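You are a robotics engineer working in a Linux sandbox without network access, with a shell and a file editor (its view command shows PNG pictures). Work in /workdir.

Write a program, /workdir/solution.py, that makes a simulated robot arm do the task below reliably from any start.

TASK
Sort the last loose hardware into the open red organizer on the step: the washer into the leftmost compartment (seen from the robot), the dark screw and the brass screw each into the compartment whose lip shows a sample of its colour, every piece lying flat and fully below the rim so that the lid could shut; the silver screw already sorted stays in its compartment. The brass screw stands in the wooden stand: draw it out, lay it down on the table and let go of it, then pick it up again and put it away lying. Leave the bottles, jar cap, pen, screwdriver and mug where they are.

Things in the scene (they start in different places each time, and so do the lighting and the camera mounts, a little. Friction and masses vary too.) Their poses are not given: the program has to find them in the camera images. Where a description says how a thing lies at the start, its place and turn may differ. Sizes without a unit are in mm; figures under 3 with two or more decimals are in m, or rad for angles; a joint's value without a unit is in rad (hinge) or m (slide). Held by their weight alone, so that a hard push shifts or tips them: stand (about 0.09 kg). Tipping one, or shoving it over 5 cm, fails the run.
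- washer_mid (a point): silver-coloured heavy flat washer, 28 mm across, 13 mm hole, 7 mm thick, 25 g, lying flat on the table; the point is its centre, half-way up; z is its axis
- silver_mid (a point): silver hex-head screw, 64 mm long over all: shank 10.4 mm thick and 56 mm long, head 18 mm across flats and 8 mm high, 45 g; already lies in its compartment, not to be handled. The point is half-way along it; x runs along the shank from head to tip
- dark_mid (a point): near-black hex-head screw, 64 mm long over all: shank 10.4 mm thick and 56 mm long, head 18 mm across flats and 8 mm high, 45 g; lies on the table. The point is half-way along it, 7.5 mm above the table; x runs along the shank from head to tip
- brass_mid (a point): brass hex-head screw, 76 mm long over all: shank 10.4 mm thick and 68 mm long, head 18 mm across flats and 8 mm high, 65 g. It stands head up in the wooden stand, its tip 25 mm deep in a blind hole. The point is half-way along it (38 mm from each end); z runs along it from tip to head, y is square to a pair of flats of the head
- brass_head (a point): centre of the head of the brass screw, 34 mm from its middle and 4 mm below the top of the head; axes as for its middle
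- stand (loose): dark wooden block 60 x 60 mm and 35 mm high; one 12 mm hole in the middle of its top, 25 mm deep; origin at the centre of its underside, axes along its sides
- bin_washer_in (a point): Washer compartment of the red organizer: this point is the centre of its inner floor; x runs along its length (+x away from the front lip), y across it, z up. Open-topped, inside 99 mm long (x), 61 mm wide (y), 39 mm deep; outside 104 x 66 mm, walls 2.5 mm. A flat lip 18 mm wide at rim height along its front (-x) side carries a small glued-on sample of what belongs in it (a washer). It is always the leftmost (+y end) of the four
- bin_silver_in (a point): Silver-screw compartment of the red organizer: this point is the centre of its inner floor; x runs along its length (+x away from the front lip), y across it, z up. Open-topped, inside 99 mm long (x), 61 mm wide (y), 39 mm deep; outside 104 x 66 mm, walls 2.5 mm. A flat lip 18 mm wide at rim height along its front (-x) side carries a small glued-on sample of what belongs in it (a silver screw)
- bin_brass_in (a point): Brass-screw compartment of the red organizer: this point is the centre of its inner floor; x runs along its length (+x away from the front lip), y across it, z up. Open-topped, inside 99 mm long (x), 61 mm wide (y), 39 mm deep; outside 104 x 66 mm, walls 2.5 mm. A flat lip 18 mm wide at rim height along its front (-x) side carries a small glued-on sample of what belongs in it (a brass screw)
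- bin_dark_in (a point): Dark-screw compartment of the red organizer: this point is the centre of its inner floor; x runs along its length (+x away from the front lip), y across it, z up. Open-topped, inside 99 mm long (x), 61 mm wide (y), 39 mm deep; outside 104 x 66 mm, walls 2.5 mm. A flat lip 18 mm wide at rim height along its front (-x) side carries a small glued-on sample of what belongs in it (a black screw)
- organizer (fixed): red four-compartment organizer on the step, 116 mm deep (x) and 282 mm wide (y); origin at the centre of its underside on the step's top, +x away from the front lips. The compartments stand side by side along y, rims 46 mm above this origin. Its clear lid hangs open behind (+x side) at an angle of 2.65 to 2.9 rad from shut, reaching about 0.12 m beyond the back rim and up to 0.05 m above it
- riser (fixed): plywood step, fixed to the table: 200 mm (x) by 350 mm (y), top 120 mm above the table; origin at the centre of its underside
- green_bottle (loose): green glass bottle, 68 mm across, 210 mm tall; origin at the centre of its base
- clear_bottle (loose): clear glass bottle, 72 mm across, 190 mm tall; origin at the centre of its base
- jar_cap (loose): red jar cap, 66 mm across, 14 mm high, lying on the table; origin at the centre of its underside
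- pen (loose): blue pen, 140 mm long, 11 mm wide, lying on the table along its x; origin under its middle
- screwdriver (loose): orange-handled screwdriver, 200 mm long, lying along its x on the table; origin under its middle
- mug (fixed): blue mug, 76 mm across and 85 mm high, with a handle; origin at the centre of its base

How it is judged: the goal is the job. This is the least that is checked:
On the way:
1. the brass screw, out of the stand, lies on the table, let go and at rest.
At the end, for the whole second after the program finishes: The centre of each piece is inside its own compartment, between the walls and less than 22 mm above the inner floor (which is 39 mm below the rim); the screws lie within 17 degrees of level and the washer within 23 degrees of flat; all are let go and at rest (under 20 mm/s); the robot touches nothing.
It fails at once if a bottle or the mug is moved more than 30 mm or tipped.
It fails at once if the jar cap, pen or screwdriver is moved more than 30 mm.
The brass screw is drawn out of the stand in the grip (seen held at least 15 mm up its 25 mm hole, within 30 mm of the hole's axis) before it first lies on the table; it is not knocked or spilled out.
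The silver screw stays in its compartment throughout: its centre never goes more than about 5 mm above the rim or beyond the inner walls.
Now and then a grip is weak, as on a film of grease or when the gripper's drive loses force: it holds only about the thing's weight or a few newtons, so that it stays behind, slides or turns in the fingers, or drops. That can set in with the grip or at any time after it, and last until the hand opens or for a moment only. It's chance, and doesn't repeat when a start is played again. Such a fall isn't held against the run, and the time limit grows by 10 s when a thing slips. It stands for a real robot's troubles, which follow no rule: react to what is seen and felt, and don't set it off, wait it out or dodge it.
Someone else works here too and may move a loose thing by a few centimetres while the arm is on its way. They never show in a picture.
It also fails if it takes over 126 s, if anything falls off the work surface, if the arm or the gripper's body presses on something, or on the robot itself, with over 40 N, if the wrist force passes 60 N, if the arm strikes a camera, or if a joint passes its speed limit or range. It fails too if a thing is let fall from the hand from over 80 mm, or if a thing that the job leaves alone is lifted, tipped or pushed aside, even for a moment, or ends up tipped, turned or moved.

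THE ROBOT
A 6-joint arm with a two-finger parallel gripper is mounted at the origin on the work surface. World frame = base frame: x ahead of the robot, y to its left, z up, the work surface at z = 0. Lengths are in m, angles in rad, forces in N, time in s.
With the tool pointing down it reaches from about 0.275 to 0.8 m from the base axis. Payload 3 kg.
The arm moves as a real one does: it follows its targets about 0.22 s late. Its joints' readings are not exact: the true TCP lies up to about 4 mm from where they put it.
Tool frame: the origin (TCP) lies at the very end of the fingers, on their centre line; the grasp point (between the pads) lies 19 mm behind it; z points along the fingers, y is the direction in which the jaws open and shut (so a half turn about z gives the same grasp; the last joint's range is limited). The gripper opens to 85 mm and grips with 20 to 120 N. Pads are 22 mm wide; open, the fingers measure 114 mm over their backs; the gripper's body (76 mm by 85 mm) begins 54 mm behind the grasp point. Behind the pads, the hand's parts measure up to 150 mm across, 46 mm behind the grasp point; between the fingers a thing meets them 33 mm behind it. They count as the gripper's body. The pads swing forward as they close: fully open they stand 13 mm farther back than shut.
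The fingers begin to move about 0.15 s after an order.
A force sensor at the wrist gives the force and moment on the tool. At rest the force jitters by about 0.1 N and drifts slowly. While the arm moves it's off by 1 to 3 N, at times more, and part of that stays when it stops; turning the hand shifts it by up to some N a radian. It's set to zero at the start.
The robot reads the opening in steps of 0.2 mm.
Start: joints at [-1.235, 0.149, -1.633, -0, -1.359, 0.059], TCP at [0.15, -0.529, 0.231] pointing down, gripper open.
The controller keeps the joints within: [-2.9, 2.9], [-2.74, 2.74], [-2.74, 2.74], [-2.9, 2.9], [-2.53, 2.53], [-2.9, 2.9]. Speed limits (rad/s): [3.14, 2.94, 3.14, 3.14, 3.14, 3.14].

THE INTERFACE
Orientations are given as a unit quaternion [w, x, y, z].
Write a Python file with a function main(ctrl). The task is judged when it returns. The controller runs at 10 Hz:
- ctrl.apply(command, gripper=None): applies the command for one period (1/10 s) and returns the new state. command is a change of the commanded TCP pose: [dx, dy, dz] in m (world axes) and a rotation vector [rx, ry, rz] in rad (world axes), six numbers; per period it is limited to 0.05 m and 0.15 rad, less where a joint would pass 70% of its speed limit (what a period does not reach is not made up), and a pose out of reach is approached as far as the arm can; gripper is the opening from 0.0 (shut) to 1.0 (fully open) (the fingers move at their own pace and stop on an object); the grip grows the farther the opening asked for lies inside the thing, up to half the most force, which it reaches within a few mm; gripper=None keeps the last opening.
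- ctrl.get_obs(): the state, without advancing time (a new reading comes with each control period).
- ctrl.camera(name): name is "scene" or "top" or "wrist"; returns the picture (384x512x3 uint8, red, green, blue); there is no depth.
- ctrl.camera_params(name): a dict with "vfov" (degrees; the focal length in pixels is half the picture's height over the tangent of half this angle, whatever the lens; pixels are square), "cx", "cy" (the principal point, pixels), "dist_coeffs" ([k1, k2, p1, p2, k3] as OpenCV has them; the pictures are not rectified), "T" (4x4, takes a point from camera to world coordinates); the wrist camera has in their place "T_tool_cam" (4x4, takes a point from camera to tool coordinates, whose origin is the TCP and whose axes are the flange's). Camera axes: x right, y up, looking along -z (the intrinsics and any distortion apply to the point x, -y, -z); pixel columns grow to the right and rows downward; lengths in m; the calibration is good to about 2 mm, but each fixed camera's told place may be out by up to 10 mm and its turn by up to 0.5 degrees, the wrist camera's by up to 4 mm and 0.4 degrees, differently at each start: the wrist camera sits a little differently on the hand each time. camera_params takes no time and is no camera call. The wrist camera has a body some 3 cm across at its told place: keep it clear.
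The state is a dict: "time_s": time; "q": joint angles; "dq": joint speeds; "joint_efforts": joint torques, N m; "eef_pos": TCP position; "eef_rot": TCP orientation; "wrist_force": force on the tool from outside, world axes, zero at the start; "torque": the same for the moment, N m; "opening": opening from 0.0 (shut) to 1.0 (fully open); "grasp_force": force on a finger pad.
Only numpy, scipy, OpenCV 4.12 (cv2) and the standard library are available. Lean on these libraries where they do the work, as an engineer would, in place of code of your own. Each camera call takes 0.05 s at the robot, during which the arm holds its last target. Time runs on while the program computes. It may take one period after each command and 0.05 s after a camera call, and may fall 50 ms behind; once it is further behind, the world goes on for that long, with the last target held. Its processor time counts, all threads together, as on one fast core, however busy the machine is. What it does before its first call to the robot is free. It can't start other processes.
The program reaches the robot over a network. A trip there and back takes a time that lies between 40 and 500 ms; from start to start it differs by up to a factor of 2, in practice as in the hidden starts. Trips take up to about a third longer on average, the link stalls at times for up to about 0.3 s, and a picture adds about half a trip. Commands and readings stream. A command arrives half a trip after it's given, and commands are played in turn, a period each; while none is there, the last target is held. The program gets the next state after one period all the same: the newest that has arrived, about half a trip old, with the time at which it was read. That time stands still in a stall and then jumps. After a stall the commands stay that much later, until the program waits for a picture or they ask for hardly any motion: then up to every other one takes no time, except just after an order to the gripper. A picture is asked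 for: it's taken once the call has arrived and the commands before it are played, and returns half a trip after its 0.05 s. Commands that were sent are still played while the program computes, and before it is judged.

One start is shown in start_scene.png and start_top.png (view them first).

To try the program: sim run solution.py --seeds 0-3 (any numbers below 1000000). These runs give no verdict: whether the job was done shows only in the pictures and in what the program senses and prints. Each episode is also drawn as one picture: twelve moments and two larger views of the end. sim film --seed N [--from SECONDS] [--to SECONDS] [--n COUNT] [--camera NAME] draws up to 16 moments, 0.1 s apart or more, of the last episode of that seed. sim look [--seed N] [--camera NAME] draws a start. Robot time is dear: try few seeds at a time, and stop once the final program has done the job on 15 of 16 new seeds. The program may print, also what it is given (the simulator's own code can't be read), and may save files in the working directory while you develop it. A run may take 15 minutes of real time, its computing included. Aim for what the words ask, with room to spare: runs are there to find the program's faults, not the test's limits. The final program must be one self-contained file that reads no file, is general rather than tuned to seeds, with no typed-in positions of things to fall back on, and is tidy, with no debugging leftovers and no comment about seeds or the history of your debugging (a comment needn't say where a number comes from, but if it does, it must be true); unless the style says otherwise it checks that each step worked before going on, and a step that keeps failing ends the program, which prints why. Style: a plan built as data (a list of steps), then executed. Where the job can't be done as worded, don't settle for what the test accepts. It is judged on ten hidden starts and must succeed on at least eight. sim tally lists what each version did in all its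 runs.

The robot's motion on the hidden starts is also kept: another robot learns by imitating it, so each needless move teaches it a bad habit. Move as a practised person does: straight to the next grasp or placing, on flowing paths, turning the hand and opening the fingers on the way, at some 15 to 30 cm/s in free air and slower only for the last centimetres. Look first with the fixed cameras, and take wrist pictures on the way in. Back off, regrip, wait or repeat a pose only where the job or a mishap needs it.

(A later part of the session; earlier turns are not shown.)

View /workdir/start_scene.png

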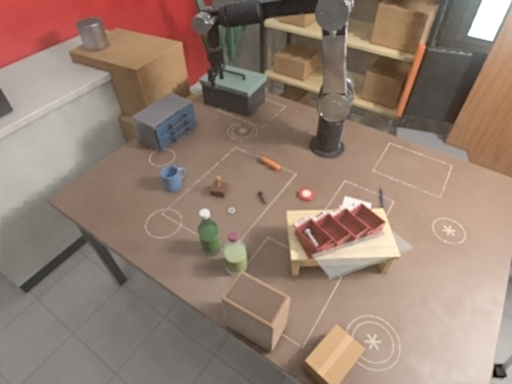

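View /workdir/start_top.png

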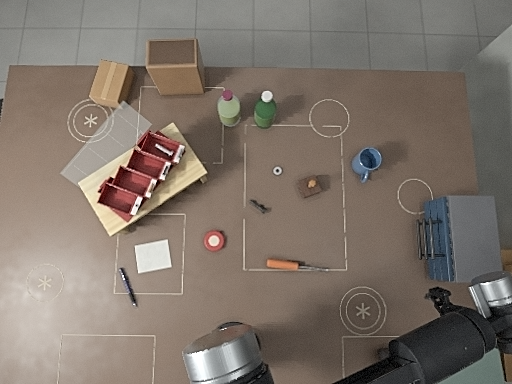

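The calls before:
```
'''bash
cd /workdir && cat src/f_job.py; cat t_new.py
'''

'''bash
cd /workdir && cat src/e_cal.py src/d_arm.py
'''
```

```text
# --------------------------------------------------------------------------------------- job

TIP_HEIGHT = 0.0013     # of the fingertips above what a piece lies on, when they grip it
DRAW_TILT, LAY_TILT = np.radians(45), np.radians(-42)   # the screw then slopes as it does lying
DRAW_GAP, DRAW_VIEW = 0.04, (-0.065, 0.08)              # opening; the viewpoint, from the grasp
STEEPEST_PUT, FARTHEST_PUT = np.radians(21), 0.022      # lean and offset of a grip that fits a compartment
DRAW_Z = 0.0475         # of the TCP, with the pads between the stand and the screw's head
DRAW_AHEAD = 0.0015     # of the TCP beyond the screw's axis


@dataclass
class Grip:
    """How a piece sits in the hand: its middle and its axis in the tool frame."""
    name: str
    middle: np.ndarray
    axis: np.ndarray
    tilt: float

    @classmethod
    def of(cls, piece, pose):
        axes = tool_axes(pose)
        if piece.standing:
            middle, axis = np.r_[piece.xy, BRASS_HEAD_Z - 0.034], np.array([0, 0, 1.0])
        else:
            middle, axis = np.r_[piece.xy, piece.base + 0.007], np.r_[heading(pose[3]), 0]
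        return cls(piece.name, (middle - pose[:3]) @ axes * [1, 0, 1], axis @ axes, pose[4])

    def spheres(self):
        if self.name == "washer":
            return [(*(self.middle + s * 0.008 * self.axis), 0.007) for s in (-1, 1)]
        half = LENGTH[self.name] / 2 - 0.006
        return [(*(self.middle + s * half * self.axis), 0.008) for s in np.linspace(-1, 1, 7)]

    def pose_over(self, xy, base, yaw, tilt, drop):
        """The hand pose that holds the piece's middle over xy, `drop` higher than it would lie."""
        pose = pose_at(xy, base + 0.007 + drop, yaw, tilt)
        pose[:3] -= tool_axes(pose) @ self.middle
        return pose

    def sits_well(self, view):
        """Whether a screw's front end shows where it should, against the red of a compartment."""
        hand_view = View(view.image, view.params, np.linalg.inv(view.hand) @ view.pose)
        along, across = np.arange(0.013, 0.062, 0.001), np.linspace(-0.003, 0.003, 5)
        points = self.middle + (along[:, None, None] - self.middle[0]) * self.axis + np.outer(across, [0, 1, 0])
        _, red, yellow = (c.mean(1) for c in log_colours(hand_view.sample(points)[0]))
        on = red < 0.27 if self.name == "dark" else yellow > 0.09
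        end = self.middle[0] + LENGTH[self.name] / 2
        return end < 0.022 or on[along < end - 0.007].mean() > 0.6


def lying_grasps(piece, toward):
    """Grasps of a lying piece as (poses, awkwardness, least opening).

    The plain one is from straight above at the balance point.  For tight places the hand may
    lean, take a screw nearer one end, or meet it askew, in which case the jaws turn it.
    """
    tilts = np.radians([0, -10, 10, -20, 20, -32, 32, -44, 44])
    if piece.name == "washer":
        turn, tilt = (a.ravel() for a in np.meshgrid(np.radians(np.arange(-170, 171, 10)), tilts))
        yaw, skew, along, balance = toward + turn, 0 * turn, 0 * turn, 0.0
    else:
        end = LENGTH[piece.name] / 2
        half, skew, tilt, along = (a.ravel() for a in np.meshgrid(
            [-np.pi, 0, np.pi], np.radians([0, -14, 14, -28, 28]), tilts, [-BALANCE, 0.012, end - 0.012, 0.005 - end]))
        yaw, balance = toward + wrap(piece.yaw - toward, np.pi) + half + skew, -BALANCE
    z = piece.base + TIP_HEIGHT + 0.009 * abs(np.sin(tilt)) - pad_setback(WIDTH[piece.name])
    poses = np.c_[piece.xy + np.outer(along, heading(piece.yaw)), z, yaw, tilt]
    on_head = along < -FARTHEST_PUT
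    regrip = (abs(tilt) > STEEPEST_PUT) | (abs(along) > FARTHEST_PUT)
    awkwardness = 4 * (abs(skew) + abs(tilt)) + 150 * abs(along - balance) + 2 * regrip
    opening = WIDTH[piece.name] + 0.007 + 0.010 * on_head + 2 * PAD_HALF * abs(np.tan(skew))
    return moved(poses, PAD_HALF * np.sin(tilt)), awkwardness, opening


def crowding(room):
    """What it costs, in radians of turning, to have less room than is aimed for."""
    return 8 * (np.maximum(ROOM - room, 0) / ROOM) ** 2


class Job:
    """What is known of the table, and the steps that the plan is made of."""

    def __init__(self, ctrl):
        self.ctrl, self.arm = ctrl, Arm(ctrl)
        self.home = self.arm.pose
        self.top_shift = np.zeros(2)
        self.organizer = self.step = self.stand = None
        self.clutter = []       # solids that stay where they are
        self.pieces = {}        # by name, but for the one in the hand
        self.source = None      # that one, as it lay
        self.brass_has_lain = False
        self.misses = dict.fromkeys(WIDTH, 0)
        self.doubted = set()    # pieces that have once been seen to sit badly in the fingers
        self.vacant = []        # places where a piece was expected, and the wrist camera found none

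    # -- what is where

    def top_view(self):
        params = self.ctrl.camera_params("top")
        view = View(self.ctrl.camera("top"), params, params["T"])
        view.pose[:2, 3] -= self.top_shift
        return view

    def survey(self, _):
        """Map the table from the top camera, lined up with the wrist camera."""
        view = self.top_view()
        self.top_shift += top_error(view, self.arm.look(0))
        view.pose[:2, 3] = self.ctrl.camera_params("top")["T"][:2, 3] - self.top_shift
        self.organizer = find_organizer(view)
        self.step, self.clutter = find_step(view, self.organizer)
        self.clutter += find_bottles(view) + find_mug(view)
        self.clutter += find_low_clutter(view, self.clutter + [self.step] + self.organizer.solids())
        known = self.clutter + [self.step] + self.organizer.solids()
        brass = find_standing(view, *WORK_AREA, 0.003,
                              lambda xy: in_reach(xy) & ~hidden(view, xy, BRASS_HEAD_Z, known))
        self.stand = Solid(brass.xy, STAND_TOP, 0.042)
        self.pieces = {"brass": brass}
        for name in ("washer", "dark"):
            self.pieces[name] = self.find_on(view, name, 0.0, *WORK_AREA, 0.003)
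        for name, piece in self.pieces.items():
            if piece.score < SEEN[name] / 2:
                raise Failure(f"the {name} piece is not in the top picture")

    def solids(self, without=None, base=0.0, opened=None):
        """Everything in the hand's way, but for one piece and the surface that is worked on."""
        solids = self.clutter + self.organizer.solids(opened) + BOUNDS
        solids += [s for s in (self.step, self.stand) if not 0 <= base - s.top < 0.01]
        return solids + [s for name, piece in self.pieces.items() if name != without for s in piece.solids()]

    def slot_of(self, piece):
        inside = [k for k in range(4) if piece.base == BIN_FLOOR and self.organizer.inside(k, piece.xy)]
        return inside[0] if inside else None

    def is_home(self, piece):
        """Whether a piece lies in its own compartment, with neither end up on a wall."""
        k, half = self.organizer.slots[piece.name], (LENGTH[piece.name] / 2 - 0.006) * heading(piece.yaw)
        return piece.base == BIN_FLOOR and all(self.organizer.inside(k, piece.xy + s * half) for s in (1, -1))

    def find_on(self, view, name, base, centre, reach, res):
        """Look for a piece on one kind of surface: table, stand, step or compartment floors."""
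        def allowed(xy):
            if base == BIN_FLOOR:
                return np.any([self.organizer.inside(k, xy, -0.004) for kind, k in self.organizer.slots.items()
                               if kind != "silver"], 0)
            if base == STAND_TOP:
                return self.stand.outline_distance(xy) < -0.012
            others = self.clutter + self.organizer.solids()
            if base == STEP_TOP:
                return (self.step.outline_distance(xy) < -0.008) & ~hidden(view, xy, base + 0.007, others)
            if view.hand is None:       # from far above, the shadows under the step look like screws
                others += [replace(self.step, bottom=0.0)] + [Solid(spot, 0.01, 0.03) for spot in self.vacant]
            return in_reach(xy) & ~hidden(view, xy, 0.007, others + [self.step, self.stand], 0.002)
        return find_lying(view, name, base, centre, reach, res, allowed)

    def find_anywhere(self, view, name, centre, reach):
        least = SEEN[name] * (0.65 if view.hand is None else 1)
        found = [self.find_on(view, name, 0.0, centre, reach, 0.003),
                 self.find_on(view, name, STEP_TOP, self.step.xy, 0.19, 0.003),
                 self.find_on(view, name, BIN_FLOOR, self.organizer.centre(1.5), 0.15, 0.002)]
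        if name == "brass" and not self.brass_has_lain:
            found.append(self.find_on(view, name, STAND_TOP, self.stand.xy, 0.03, 0.002))
            standing = find_standing(view, self.stand.xy, 0.05, 0.002)
            if standing.score > least and self.in_stand(view, standing):
                return standing
        best = max(found, key=lambda piece: piece.score)
        return best if best.score > least else None

    @staticmethod
    def in_stand(view, piece):
        """Whether brass shows all the way from the head down to the stand."""
        shank = np.array([[[*piece.xy, z] for z in np.linspace(STAND_TOP + 0.005, BRASS_HEAD_Z, 12)]])
        return np.mean(log_colours(view.sample(shank)[0])[2] > 0.125) > 0.7

    def search(self, name):
        """Find a piece that has gone astray: from above where it was last, then with the top camera."""
        xy = self.pieces[name].xy if name in self.pieces else self.arm.held_at[:2]
        self.travel(self.way_out(), [(moved(pose_at(xy, 0.245, self.arm.pose[3]), -0.07), FAST)])
        view = self.arm.look()
        self.read_labels(view)
        piece = self.find_anywhere(view, name, xy, 0.22)
        if piece is None:
            self.travel([], [(self.home, FAST)])
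            self.arm.hold(2)
            piece = self.find_anywhere(self.top_view(), name, *WORK_AREA)
        if piece is None:
            raise GiveUp(f"the {name} piece is nowhere to be seen")
        self.pieces[name] = piece

    # -- moving

    def travel(self, first, last, gap=None, **around):
        self.arm.move(route(self.arm.pose, first, last, self.arm.spheres(gap), self.solids(**around)), gap)

    def put_yaw(self, name):
        """Screws go lengthwise into a compartment; the washer is wider, so the jaws go lengthwise."""
        return self.organizer.yaw - (np.pi / 2 if name == "washer" else 0)

    def choose_grasp(self, piece):
        """(grasp, opening, viewpoint) with room to spare and the least turning of the hand."""
        poses, cost, opening = lying_grasps(piece, self.put_yaw(piece.name))
        cost += abs(poses[:, 3] - self.arm.pose[3]) + abs(poses[:, 3] - self.put_yaw(piece.name))
        solids = self.solids(piece.name, piece.base, self.slot_of(piece))
        best = np.inf, None
        for batch in np.split(np.argsort(cost), [8, 40, 120, 280]):
            for spare, extra in ((0.022, 0.0), (0.013, 0.7)):
                if cost[batch[0]] + extra >= best[0]:
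                    continue
                gap = WIDTH[piece.name] + spare
                stages = [backed(poses[batch], distance) for distance in (0, 0.035, 0.075)]
                room = np.min([clearance(stage, hand_spheres(gap), solids) for stage in stages], 0)
                fine = joints(stages[0])[1] & joints(stages[-1])[1] & (room > 0.001) & (opening[batch] < gap)
                total = np.where(fine, cost[batch] + extra + crowding(room), np.inf)
                if total.min() < best[0]:
                    best = total.min(), (poses[batch[total.argmin()]], gap)
        if best[1] is None:
            raise GiveUp("there is no room for the hand at the piece")
        grasp, gap = best[1]
        views = np.array([moved(backed(grasp, distance), -back) for distance in (0.075, 0.12) for back in (0.025, 0)])
        cost = crowding(clearance(views, hand_spheres(gap), solids)) + 10 * ~joints(views)[1]
        return grasp, gap, views[np.argmin(cost + 0.1 * np.arange(len(views)))]

    def choose_draw(self, piece):
        """The side from which to take the standing screw."""
        here, solids = self.arm.pose, self.solids(piece.name, STAND_TOP)
        yaws = here[3] + np.radians(np.arange(-200, 201, 10))
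        poses = moved([pose_at(piece.xy, DRAW_Z, yaw, DRAW_TILT) for yaw in yaws], DRAW_AHEAD)
        room = np.min([clearance(moved(poses, *shift), hand_spheres(DRAW_GAP), solids)
                       for shift in ((0, 0), (-0.04, 0.03), DRAW_VIEW)], 0)
        q, fine = joints(poses)
        fine &= joints(moved(poses, *DRAW_VIEW))[1] & (room > 0.003)
        if not fine.any():
            raise GiveUp("there is no room for the hand at the stand")
        cost = abs(q - joints(here[None])[0]).max(1) + 0.5 * abs(yaws - self.put_yaw(piece.name))
        return poses[np.where(fine, cost + crowding(room - 0.008), np.inf).argmin()]

    def free_spot(self, grip, tilt, drop):
        """A hand pose that lays the piece on open table, where it can be picked up again."""
        here = self.arm.pose
        goal = pose_at(self.organizer.label(self.organizer.slots[grip.name]), BIN_RIM, self.put_yaw(grip.name))
        spots = here[:2] + 0.03 * np.mgrid[-11:12, -11:12].reshape(2, -1).T
        solids = self.solids(grip.name)
        spots = spots[in_reach(spots) & (np.linalg.norm(spots, axis=1) > 0.36)
                      & (np.min([s.outline_distance(spots) for s in solids], 0) > 0.055)]
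        spots = spots[np.argsort(np.linalg.norm(spots - here[:2], axis=1))[:40]]
        if not len(spots):
            raise Failure("there is no free place on the table")
        poses = np.vstack([grip.pose_over((0, 0), 0.0, yaw, tilt, drop) + np.pad(spots, ((0, 0), (0, 3)))
                           for yaw in here[3] + np.radians([0, -25, 25, -50, 50, -80, 80])])
        q, fine = joints(poses)
        cost = np.where(fine, abs(q - joints(here[None])[0]).max(1), np.inf)
        for end, weight in ((here, 8), (goal, 4)):
            cost += weight * np.linalg.norm(poses[:, :2] - end[:2], axis=1) + 0.5 * abs(poses[:, 3] - end[3])
        best = np.inf, None
        for batch in np.array_split(np.argsort(cost), 7):
            if cost[batch[0]] >= best[0]:
                break
            room = np.minimum(clearance(poses[batch], self.arm.spheres(0.034), solids),
                              clearance(poses[batch] * [1, 1, 1, 1, 0], hand_spheres(0.034), solids)) - 0.008
            total = np.where(room > 0, cost[batch] + crowding(room), np.inf)
            if total.min() < best[0]:
                best = total.min(), poses[batch[total.argmin()]]
        if best[1] is None:
            raise Failure("there is no free place on the table")
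        return best[1]

    def way_out(self):
        """Legs that take the fingers straight out if they are down among things."""
        pose = self.arm.pose
        if any(self.organizer.inside(k, pose) for k in range(4)) and pose[2] < BIN_RIM + 0.01:
            return [(moved(pose, up=BIN_RIM + 0.04 - pose[2]), NEAR)]
        on_step = self.step.outline_distance(pose) < 0
        return [(backed(pose, 0.045), NEAR)] if pose[2] < 0.06 + on_step * STEP_TOP else []

    def shut_on(self, piece, grasp, gap):
        try:
            self.arm.close(Grip.of(piece, grasp))
        except Failure:
            self.misses[piece.name] += 1
            self.arm.let_go(gap)
            raise
        self.source = self.pieces.pop(piece.name)

    # -- the steps

    def pick_up(self, name):
        """Go to a lying piece, fix its place on the way in, and grip it."""
        piece = self.pieces[name]
        grasp, gap, viewpoint = self.choose_grasp(piece)
        above = self.arm.pose[2] > viewpoint[2] + 0.03
        last = [(moved(viewpoint, up=0.03), FAST), (viewpoint, NEAR)] if above else [(viewpoint, FAST)]
        self.travel(self.way_out(), last, gap, opened=self.slot_of(piece))
        piece = self.find_on(self.arm.look(), name, piece.base, piece.xy, 0.06, 0.0025)
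        if not piece.confirms(self.pieces[name].xy):
            self.vacant.append(self.pieces[name].xy)
            raise Lost("the piece is not where it was")
        self.pieces[name] = piece
        self.brass_has_lain |= name == "brass" and piece.base == 0
        grasp, gap, _ = self.choose_grasp(piece)
        grasp = moved(grasp, up=-0.001 * min(self.misses[name], 2))
        depth = 0.06 if piece.base == BIN_FLOOR else 0.04
        self.travel([], [(backed(grasp, depth), NEAR), (backed(grasp, 0.015), NEAR), (grasp, SLOW)],
                    gap, without=name, base=piece.base, opened=self.slot_of(piece))
        self.shut_on(piece, grasp, gap)

    def put_away(self, name):
        """Carry the piece to its compartment, lower it in, and see on the way out that it lies there."""
        arm, grip, k = self.arm, self.arm.grip, self.organizer.slots[name]
        if name == "brass" and not self.brass_has_lain:
            raise Failure("it has not lain on the table yet")
        if abs(grip.tilt) > STEEPEST_PUT or abs(grip.middle[0]) > FARTHEST_PUT:
            raise Failure("this grip does not fit into the compartment")
        tilt = 0.0 if name == "washer" else grip.tilt
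        drop = 0.006 + 0.014 * abs(np.sin(grip.tilt - tilt))

        def over(height, forward=0.0):
            xy = self.organizer.centre(k) - forward * heading(self.organizer.yaw)
            return grip.pose_over(xy, BIN_FLOOR, self.put_yaw(name), tilt, drop + height)

        # In over the compartment's own lip, so that the piece never passes above another one.
        height = 0.08 if clearance(over(0.08, 0.085)[None], arm.spheres(), self.clutter)[0] > ROOM else 0.11
        self.travel(self.way_out(), [(over(height, 0.085), FAST), (over(height, 0.03), FAST), (over(0.075), NEAR)],
                    opened=self.slot_of(self.source))
        if name == "washer":
            self.read_labels(arm.look())
        else:
            view = arm.look(1)
            self.organizer = centre_on_walls(view, self.organizer, k)
            if name not in self.doubted and not grip.sits_well(view):
                self.doubted.add(name)
                raise Failure("the screw has turned or slid in the fingers")
        arm.move([(over(0.05), NEAR), (over(0.02), NEAR), (over(0.0), SLOW)])
        self.pieces[name] = Piece(name, self.organizer.centre(k), self.organizer.yaw, BIN_FLOOR)
        arm.let_go(WIDTH[name] + 0.008)
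        outside = moved(over(0.10), 0.045) if name == "washer" else over(0.08, 0.04)
        arm.move([(over(0.06), NEAR), (outside, NEAR)], guarded=False)
        view = arm.look(2 if name == "washer" else 0)
        if name == "washer":
            self.read_labels(view)
        piece = self.find_on(view, name, BIN_FLOOR, self.organizer.centre(k), 0.035, 0.002)
        if not piece.confirms(self.organizer.centre(k)) or not self.is_home(piece):
            raise Lost("the piece is not lying in its compartment")
        self.pieces[name] = piece

    def read_labels(self, view):
        """Fix the organizer's place from close by, and confirm the colours of the samples in sight."""
        labels = find_labels(view, self.organizer, (1, 2, 3))
        self.organizer = refine_organizer(self.organizer, labels)
        slots = self.organizer.slots
        for k in labels:
            darkness, yellowness = sample_colour(view, self.organizer, k)
            believed = next(name for name in slots if slots[name] == k)
            if yellowness > 0.09:
                seen = "brass"
            elif darkness > 0.65:
                seen = "dark"
            else:       # silver, or a dark sample with a glint on it
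                seen = "silver" if believed == "brass" else believed
            slots[seen], slots[believed] = k, slots[seen]

    def take_standing(self, name):
        """Grip the standing screw with the hand leaning, so that a quarter turn will lay it flat."""
        viewpoint = moved(self.choose_draw(self.pieces[name]), *DRAW_VIEW)
        self.travel(self.way_out(), [(moved(viewpoint, -0.01, 0.03), FAST), (viewpoint, NEAR)], DRAW_GAP)
        view = self.arm.look()
        piece = find_standing(view, self.stand.xy, 0.06, 0.001)
        if not piece.confirms(self.stand.xy) or not self.in_stand(view, piece):
            raise Lost("the screw is not standing where it was")
        self.pieces[name], self.stand.xy = piece, piece.xy
        grasp = self.choose_draw(piece)
        self.travel([], [(moved(grasp, -0.035, 0.028), NEAR), (moved(grasp, -0.012, 0.010), NEAR), (grasp, SLOW)],
                    without=name, base=STAND_TOP)
        self.shut_on(piece, grasp, DRAW_GAP)

    def draw_and_lay(self, name):
        """Draw the screw straight up out of its hole, turn it level and lay it on the table."""
        arm, grip = self.arm, self.arm.grip
        pose = self.free_spot(grip, LAY_TILT, 0.0)
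        pose[2] = PAD_HALF * abs(np.sin(LAY_TILT)) + TIP_HEIGHT
        self.lower_and_release([(moved(arm.pose, up=0.02), SLOW), (moved(arm.pose, up=0.08), NEAR)], pose)

    def set_down(self):
        """Put a piece that sits badly in the fingers on the table, from high enough if it hangs."""
        grip = self.arm.grip
        hang = LENGTH[grip.name] / 2 if grip.name in self.doubted else 0.002
        self.lower_and_release(self.way_out(), self.free_spot(grip, grip.tilt, hang))

    def lower_and_release(self, first, pose):
        grip = self.arm.grip
        try:
            self.travel(first, [(moved(pose, up=0.05), FAST), (moved(pose, up=0.022), NEAR), (pose, SLOW)])
        except Blocked:
            if self.arm.pose[2] > 0.07 or np.linalg.norm((self.arm.pose - pose)[:2]) > 0.02:
                raise
        axes = tool_axes(pose)
        self.pieces[grip.name] = Piece(grip.name, (pose[:3] + axes @ grip.middle)[:2], pose[3] + np.pi)
        self.arm.let_go(WIDTH[grip.name] + 0.022)

    def recover(self, name, failure):
        """Sort out a failed step; returns the action to go on with, or None if the piece is home."""
        arm = self.arm
        if arm.grip:
            self.set_down()
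        elif name not in self.pieces and np.linalg.norm(
                arm.held_at - [*self.source.xy, self.source.base]) < 0.05 + self.source.standing * 0.04:
            self.pieces[name] = self.source
        elif name not in self.pieces or isinstance(failure, Lost):
            self.search(name)
            if self.is_home(self.pieces[name]):
                return None
        return "take standing" if self.pieces[name].standing else "pick up"


ACTIONS = {"survey": Job.survey, "pick up": Job.pick_up, "put away": Job.put_away,
           "take standing": Job.take_standing, "draw and lay": Job.draw_and_lay}

PLAN = [
    ("survey", "table"),
    ("pick up", "washer"), ("put away", "washer"),
    ("pick up", "dark"), ("put away", "dark"),
    ("take standing", "brass"), ("draw and lay", "brass"), ("pick up", "brass"), ("put away", "brass"),
]
MOST_FAILURES = 5       # for one thing


def main(ctrl):
    job, failures, index, pending = Job(ctrl), {}, 0, None
    while index < len(PLAN):
        action, name = PLAN[index]
        try:
            if pending and action != "survey":
                resume = job.recover(name, pending)
                index = PLAN.index((resume, name)) if resume else PLAN.index(("put away", name)) + 1
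            else:
                ACTIONS[action](job, name)
                index += 1
            pending = None
        except Failure as failure:
            pending = failure
            failures[name] = failures.get(name, 0) + 1
            print(f"{job.arm.state['time_s']:.1f} s, {action} {name}: {failure}")
            if isinstance(failure, GiveUp) or failures[name] >= MOST_FAILURES:
                print(f"Stopping: '{action} {name}' cannot be done, because {failure}.")
                return
    print("All three pieces lie in their compartments.")
import pickle,glob,solution as S
from solution import *
ims=[]
for f in sorted(glob.glob('g/*.pkl')):
    d=pickle.load(open(f,'rb'))
    class C:
        get_obs=lambda s:d['obs'];camera_params=lambda s,n:d[n+'_p'];camera=lambda s,n:d['top']
    S.top_error=lambda *a:np.zeros(2);j=Job(C());j.survey(0);v=j.top_view();o=j.organizer
    ps=list(j.pieces.values());sec=[]
    for p in ps[1:]: j.vacant=[p.xy];sec.append(round(j.find_on(v,p.name,0,*WORK_AREA,.003).score,2))
    print(f,[round(p.score,2) for p in ps],sec,len(j.clutter),round(o.stagger,4))
    im=cv2.resize(d['top'],None,fx=1.6,fy=1.6,interpolation=cv2.INTER_CUBIC)
    for s,c in [(s,(0,255,255)) for s in j.clutter[2:]+[j.step]+o.solids()[:4]]+[(p.solids()[0],(255,255,0)) for p in ps]:
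        a=np.linspace(0,2*np.pi,33)+.01;loc=np.c_[np.sign(np.cos(a))*s.half[0]+s.radius*np.cos(a),np.sign(np.sin(a))*s.half[1]+s.radius*np.sin(a)]
        w=s.xy+loc[:,:1]*heading(s.yaw)+loc[:,1:]*heading(s.yaw+np.pi/2)
        cv2.polylines(im,[(v.project(np.c_[w,np.full(33,s.top)])*1.6+.3).round().astype(np.int32)],True,c)
    for n,k in o.slots.items(): cv2.putText(im,n[0],(v.project(np.r_[o.label(k)-.03*heading(o.yaw),.166])*1.6).astype(int),0,.5,(0,0,255),2)
    ims.append(im[90:520,150:660])
for k in(0,1):
    x=ims[k*12:k*12+12]
    cv2.imwrite(f'pics/{"ab"[k]}.png',np.vstack([np.hstack(x[r*4:r*4+4]) for r in range(3)])[...,::-1])
```

```text
# ------------------------------------------------------------------------------- calibration

def mount_error(image, lens, gap):
    """How far the wrist camera sits from its told place, going by the open fingertips (or None)."""
    view = View(image, lens, lens["T_tool_cam"])
    res, depth = 0.00025, -pad_setback(gap)
    edge = PAD_HALF - 0.001     # where the rounded tip's front corner appears
    corners = []
    for side in (1, -1):
        patch = Patch(view, depth, np.array([edge, side * gap / 2]), 0.024, res)
        light, n = cv2.GaussianBlur(patch.light, (0, 0), 1.2), len(patch.light) // 2
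        search = slice(n - 24, n + 25)
        inner = (-side * np.gradient(light, axis=0))[:, n - 56:n - 20].mean(1)[search]
        row = search.start + inner.argmax()
        front = np.gradient(light, axis=1)[row + side * np.arange(3, 9)].mean(0)[search]
        if inner.max() < 0.06 or front.max() < 0.03:
            return None
        corners.append([patch.xy[0, search.start + front.argmax(), 0] + res * peak_offset(front, front.argmax()),
                        patch.xy[row, 0, 1] + res * peak_offset(inner, inner.argmax())])
    corners = np.array(corners)
    eye, scale = view.pose[:3, 3], gap / (corners[0, 1] - corners[1, 1])
    true_eye = np.r_[[edge, 0] + scale * (eye[:2] - corners.mean(0)), depth + scale * (eye[2] - depth)]
    return true_eye - eye if np.linalg.norm(true_eye - eye) < 0.008 else None


def top_error(top, wrist):
    """How far the top camera misplaces the table, going by the markings that both cameras see."""
    eye, sight = wrist.pose[:3, 3], -wrist.pose[:3, 2]
    centre = eye[:2] - sight[:2] * eye[2] / sight[2]
    marks = []
    for view, half in ((top, 0.15), (wrist, 0.12)):
        patch = Patch(view, 0.0, centre, half, 0.002)
        light = cv2.GaussianBlur(patch.light, (0, 0), 0.8)
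        ground = cv2.morphologyEx(light, cv2.MORPH_OPEN, np.ones((7, 7), np.uint8))
        marks.append((light - ground) * (patch.seen & (ground > np.median(light) - 0.3)))
    score = cv2.matchTemplate(*marks, cv2.TM_CCOEFF_NORMED)
    row, col = np.unravel_index(score.argmax(), score.shape)
    peak = np.array([col + peak_offset(score[row], col), row + peak_offset(score[:, col], row)])
    return (peak - (len(score) - 1) / 2) * 0.002 if score.max() > 0.4 else np.zeros(2)


def hide_hand(view, spheres):
    """Mark the parts of a wrist picture that the hand covers."""
    points = view.hand[:3, 3] + spheres[:, :3] @ view.hand[:3, :3].T
    depths = (view.pose[:3, 3] - points) @ view.pose[:3, 2]
    pixels = view.project(points)
    for pixel, depth, radius in zip(pixels, depths, spheres[:, 3]):
        if depth > 0.065:
            cv2.circle(view.clear, pixel.astype(int), int(1.15 * view.focal * radius / depth), 0, -1)
    view.clear[-55:] = 0


# --------------------------------------------------------------------------------------- arm

SHOULDER_Z, SHOULDER_Y, UPPER_ARM, FOREARM, WRIST_Y, TOOL = 0.283, 0.0181, 0.3768, 0.5043, -0.0504, 0.3186
FAST, NEAR, SLOW = 0.27, 0.13, 0.055    # m/s: free air, near things, the last centimetres
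TURN_RATE, JOINT_RATE = 1.15, 1.5       # rad/s
PERIOD, LEAD = 0.1, 0.08                # s
SQUEEZE = 0.0035                        # m: how far inside a piece the fingers are sent
ROOM = 0.025                            # m: the clearance aimed for


def pose_at(xy, z, yaw, tilt=0.0):
    return np.array([xy[0], xy[1], z, yaw, tilt], float)


def moved(pose, ahead=0.0, up=0.0):
    """A pose, or an array of them, shifted along its heading and upwards."""
    pose = np.array(pose, float)
    pose[..., 0] += ahead * np.cos(pose[..., 3])
    pose[..., 1] += ahead * np.sin(pose[..., 3])
    pose[..., 2] += up
    return pose


def backed(pose, distance):
    """A pose drawn back along the fingers."""
    return moved(pose, -distance * np.sin(pose[..., 4]), distance * np.cos(pose[..., 4]))


def tool_axes(poses):
    """Rotation matrices of hand poses."""
    cy, sy, ct, st = np.cos(poses[..., 3]), np.sin(poses[..., 3]), np.cos(poses[..., 4]), np.sin(poses[..., 4])
    rows = [[cy * ct, sy, cy * st], [sy * ct, -cy, sy * st], [st, 0 * st, -ct]]
    return np.moveaxis(np.array(rows), (0, 1), (-2, -1))


def joints(poses):
    """Joint angles for an array of hand poses, and whether each pose is comfortably in range."""
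    axes = tool_axes(poses)
    wrist = poses[:, :3] - TOOL * axes[:, :, 2] - [0, 0, SHOULDER_Z]
    side = np.zeros_like(wrist)     # the fifth joint's axis, along which the wrist is offset
    for _ in range(6):
        x, y, z = (wrist - WRIST_Y * side).T
        out = np.sqrt(np.maximum(x * x + y * y - SHOULDER_Y ** 2, 1e-6))
        q1 = np.arctan2(y, x) - np.arctan2(SHOULDER_Y, out)
        bend = (out ** 2 + z ** 2 - UPPER_ARM ** 2 - FOREARM ** 2) / (2 * UPPER_ARM * FOREARM)
        elbow = np.arccos(np.clip(bend, -1, 1))
        q2 = np.arctan2(out, z) - np.arctan2(FOREARM * np.sin(elbow), UPPER_ARM + FOREARM * np.cos(elbow))
        forearm = Rotation.from_euler("ZY", np.c_[q1, q2 + elbow]).as_matrix()
        m = forearm.transpose(0, 2, 1) @ axes
        q4 = np.arctan2(m[:, 1, 2], m[:, 0, 2])
        side = forearm[:, :, 1] * np.cos(q4)[:, None] - forearm[:, :, 0] * np.sin(q4)[:, None]
    q5 = -np.arccos(np.clip(m[:, 2, 2], -1, 1))
    spin = q1 - poses[:, 3]
    q6 = spin + wrap(np.arctan2(-m[:, 2, 1], m[:, 2, 0]) - spin)
    fine = (bend < 0.93) & (elbow < 2.55) & (abs(q4) < 1.9) & (q5 < -0.4) & (q5 > -2.35) & (abs(q6) < 2.75)
    return np.c_[q1, q2, -elbow, q4, q5, q6], fine


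def pad_setback(gap):
    """How far behind the TCP the fingertips stand: they swing on links 57 mm long."""
    return 0.0571 - np.sqrt(0.0571 ** 2 - (gap / 2 - 0.0057) ** 2)


def hand_spheres(gap, held=()):
    """Rows of x, y, z, radius in the tool frame: fingers, links, body, camera, and the piece held."""
    y, z = gap / 2, -pad_setback(gap)
    finger = [(0.007, y + 0.004, z - 0.005, 0.005), (0.006, y + 0.006, z - 0.017, 0.007),
              (0.005, y + 0.007, z - 0.031, 0.008), (0.010, y + 0.009, z - 0.047, 0.010),
              (0.005, y + 0.025, z - 0.056, 0.011),
              (0.004, y / 2 + 0.032, -0.078, 0.018), (0.004, 0.048, -0.100, 0.018)]
    spheres = [(a * sx, b * sy, c, r) for a, b, c, r in finger for sx in (1, -1) for sy in (1, -1)]
    spheres += [(0, 0, -0.103, 0.041), (0, 0, -0.13, 0.043), (0, 0, -0.16, 0.046), (0, 0, -0.20, 0.05),
                (0, 0, -0.25, 0.055), (0, 0, -0.32, 0.075),
                (0.066, -0.014, -0.145, 0.024), (0.045, -0.007, -0.17, 0.025)]
    return np.array(spheres + list(held))


def clearance(poses, spheres, solids):
    """For each pose, the least distance from the hand to a solid, up to 6 cm."""
    points = poses[:, None, :3] + spheres[:, :3] @ tool_axes(poses).transpose(0, 2, 1)
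    room = np.full(len(poses), 0.06)
    low, high = points.min((0, 1)), points.max((0, 1))
    for solid in solids:
        away = np.linalg.norm(solid.xy - np.clip(solid.xy, low[:2], high[:2]))
        if away < np.hypot(*solid.half) + solid.radius + 0.1 and low[2] < solid.top + 0.06:
            room = np.minimum(room, (solid.distance(points) - spheres[:, 3]).min(1))
    return room


def rounded_path(start, legs):
    """Poses along legs of (pose, speed) with the corners rounded, and the speed between them."""
    corners = np.array([start] + [pose for pose, _ in legs])
    lengths = np.linalg.norm(np.diff(corners[:, :3], axis=0), axis=1) + 1e-9
    points, speeds = [corners[:1]], []
    t = np.linspace(0, 1, 7)[1:, None]
    for i, (corner, speed) in enumerate(legs):
        turning = i + 1 < len(legs)
        cut = min(0.45 * lengths[i], 0.45 * lengths[i + 1], 0.08) if turning else 0.0
        entry = corner + (corners[i] - corner) * cut / lengths[i]
        points.append((1 - t) * points[-1][-1] + t * entry)
        speeds += [speed] * len(t)
        if turning:
            leave = corner + (corners[i + 2] - corner) * cut / lengths[i + 1]
            points.append((1 - t) ** 2 * entry + 2 * t * (1 - t) * corner + t ** 2 * leave)
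            speeds += list(np.linspace(speed, legs[i + 1][1], len(t)))
    return np.vstack(points), np.array(speeds)


def trajectory(start, legs):
    """Targets a period apart.  They ease the changes of speed and lead the arm, which lags."""
    points, speeds = rounded_path(start, legs)
    steps = np.diff(points, axis=0)
    times = np.r_[0, np.cumsum(np.max([np.linalg.norm(steps[:, :3], axis=1) / speeds,
                                       np.linalg.norm(steps[:, 3:], axis=1) / TURN_RATE,
                                       abs(np.diff(joints(points)[0], axis=0)).max(1) / JOINT_RATE], 0))]
    lags = np.linspace(0, 0.45, 19)
    weights = np.hanning(len(lags))
    weights += LEAD * np.gradient(weights, lags)
    ticks = np.arange(1, np.ceil((times[-1] + lags[-1]) / PERIOD) + 1) * PERIOD
    return np.stack([np.interp(ticks[:, None] - lags, times, column) @ weights / weights.sum()
                     for column in points.T], 1)


def route(start, first, last, spheres, solids):
    """The shortest of some arcs that joins the legs `first` to the legs `last` with room to spare."""
    a, b = first[-1][0] if first else start, last[0][0]
    inward = -(a + b) * [1, 1, 0, 0, 0] / np.linalg.norm((a + b)[:2])
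    options = [[]]
    for z in max(a[2], b[2]) + np.array([0.0, 0.035, 0.07, 0.12, 0.18]):
        for detour in (0.0, 0.06):
            for shares in ((0.25,), (0.75,), (0.2, 0.8), (0.0, 0.7), (0.3, 1.0), (0.0, 1.0)):
                vias = [a + s * (b - a) + detour * inward for s in shares]
                options.append([(np.r_[v[:2], z, v[3:]], FAST) for v in vias])
    options.sort(key=lambda vias: np.linalg.norm(
        np.diff([a] + [v for v, _ in vias] + [b], axis=0)[:, :3], axis=1).sum())
    ends = [(poses[:, :2], clearance(poses, spheres, solids).min()) for poses in (
        rounded_path(start, first)[0][-4:], rounded_path(b, last[1:])[0])]
    free = len(rounded_path(start, first)[0]) - 1     # where the first legs end
    best = -np.inf, None
    for vias in options:
        legs = first + vias + last
        poses = rounded_path(start, legs)[0][free::2]
        wanted = np.min([room - 0.003 + 0.3 * np.linalg.norm(poses[:, None, :2] - xy, axis=2).min(1)
                         for xy, room in ends] + [np.full(len(poses), ROOM)], 0)
        spare = (clearance(poses, spheres, solids) - wanted).min()
        if spare > best[0] and joints(poses)[1].all():
            best = spare, legs
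        if best[0] >= 0:
            break
    if best[0] < 0.008 - ROOM:
        raise Failure("no clear path was found")
    return best[1]


class Arm:
    """Streams poses to the controller and watches the grip and the wrist force meanwhile."""

    def __init__(self, ctrl):
        self.ctrl = ctrl
        self.state = ctrl.get_obs()
        self.rotation = Rotation.from_quat(self.state["eef_rot"], scalar_first=True)
        x_axis = self.rotation.apply([1, 0, 0])
        self.pose = np.r_[self.state["eef_pos"], np.arctan2(x_axis[1], x_axis[0]), 0.0]
        self.lens = ctrl.camera_params("wrist")
        self.mount_errors = []
        self.free_force = self.state["wrist_force"]     # the reading when nothing is touched
        self.grip = None        # what the hand holds
        self.held_at = None     # where the hand was when it last felt its hold

    @property
    def gap(self):
        return self.state["opening"] * STROKE

    def spheres(self, gap=None):
        return hand_spheres(self.gap if gap is None else gap, self.grip.spheres() if self.grip else ())

    def send(self, pose, gap=None):
        rotation = Rotation.from_matrix(tool_axes(pose))
        command = np.r_[pose[:3] - self.pose[:3], (rotation * self.rotation.inv()).as_rotvec()]
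        self.pose, self.rotation = pose, rotation
        self.state = self.ctrl.apply(command, None if gap is None else gap / STROKE)
        if self.grip and self.holds(self.grip.name):
            self.held_at = self.state["eef_pos"]

    def hold(self, periods):
        for _ in range(periods):
            self.send(self.pose)

    def move(self, legs, gap=None, guarded=True):
        """Follow the legs, setting the fingers on the way; a collision or a lost piece ends the move."""
        poses = np.vstack([self.pose, trajectory(self.pose, legs)])
        for i in range(1, len(poses)):
            self.send(poses[i], gap if i == 1 else None)
            under_way = np.linalg.norm(self.state["eef_pos"] - poses[0, :3]) > 0.008
            if guarded and under_way and np.linalg.norm(self.state["wrist_force"] - self.free_force) > 14:
                for earlier in poses[i - 1::-1][:7]:
                    self.send(earlier)
                raise Blocked("the hand ran into something")
            if self.grip and not self.holds(self.grip.name):
                step = poses[min(i + 1, len(poses) - 1)] - poses[i]
                for share in (0.6, 0.3):
                    self.send(self.pose + share * step)
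                self.grip = None
                raise Failure("the piece slipped out of the fingers")

    def holds(self, name):
        """The fingers press on something, or stand wider than they were told to."""
        return self.state["grasp_force"] > 3 or self.gap > WIDTH[name] - SQUEEZE + 0.001

    def check_grip(self):
        if self.grip and not self.holds(self.grip.name):
            self.grip = None
            raise Failure("the piece slipped out of the fingers")

    def close(self, grip):
        """Shut the fingers on a piece and check that they come to rest on it."""
        wide = last = self.gap
        self.send(self.pose, WIDTH[grip.name] - SQUEEZE)
        for _ in range(20):
            time = self.state["time_s"]
            self.hold(1)
            still = abs(self.gap - last) < 0.0003 and self.state["time_s"] > time + 0.04
            if self.gap < wide - 0.002 and (still or self.state["grasp_force"] > 10):
                break
            last = self.gap
        if not self.holds(grip.name) or self.gap > WIDTH[grip.name] + 0.012:
            raise Failure(f"the fingers shut to {1000 * self.gap:.0f} mm, not on the piece")
        self.grip, self.held_at = grip, self.state["eef_pos"]

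    def let_go(self, gap):
        self.grip = None
        self.send(self.pose, gap)
        self.hold(2)

    def look(self, settle=2):
        """A wrist picture; open fingers in it also serve to calibrate the camera's mount."""
        self.hold(settle)
        image = self.ctrl.camera("wrist")
        self.state = self.ctrl.get_obs()
        self.free_force = self.state["wrist_force"]
        if self.gap > 0.031 and len(self.mount_errors) < 4:
            error = mount_error(image, self.lens, self.gap)
            self.mount_errors += [] if error is None else [error]
        mount = np.array(self.lens["T_tool_cam"])
        mount[:3, 3] += np.median(self.mount_errors, 0) if self.mount_errors else 0
        frame = np.eye(4)
        frame[:3, :3] = Rotation.from_quat(self.state["eef_rot"], scalar_first=True).as_matrix()
        frame[:3, 3] = self.state["eef_pos"]
        view = View(image, self.lens, frame @ mount)
        view.hand = frame
        self.check_grip()
        hide_hand(view, self.spheres())
        return view
```

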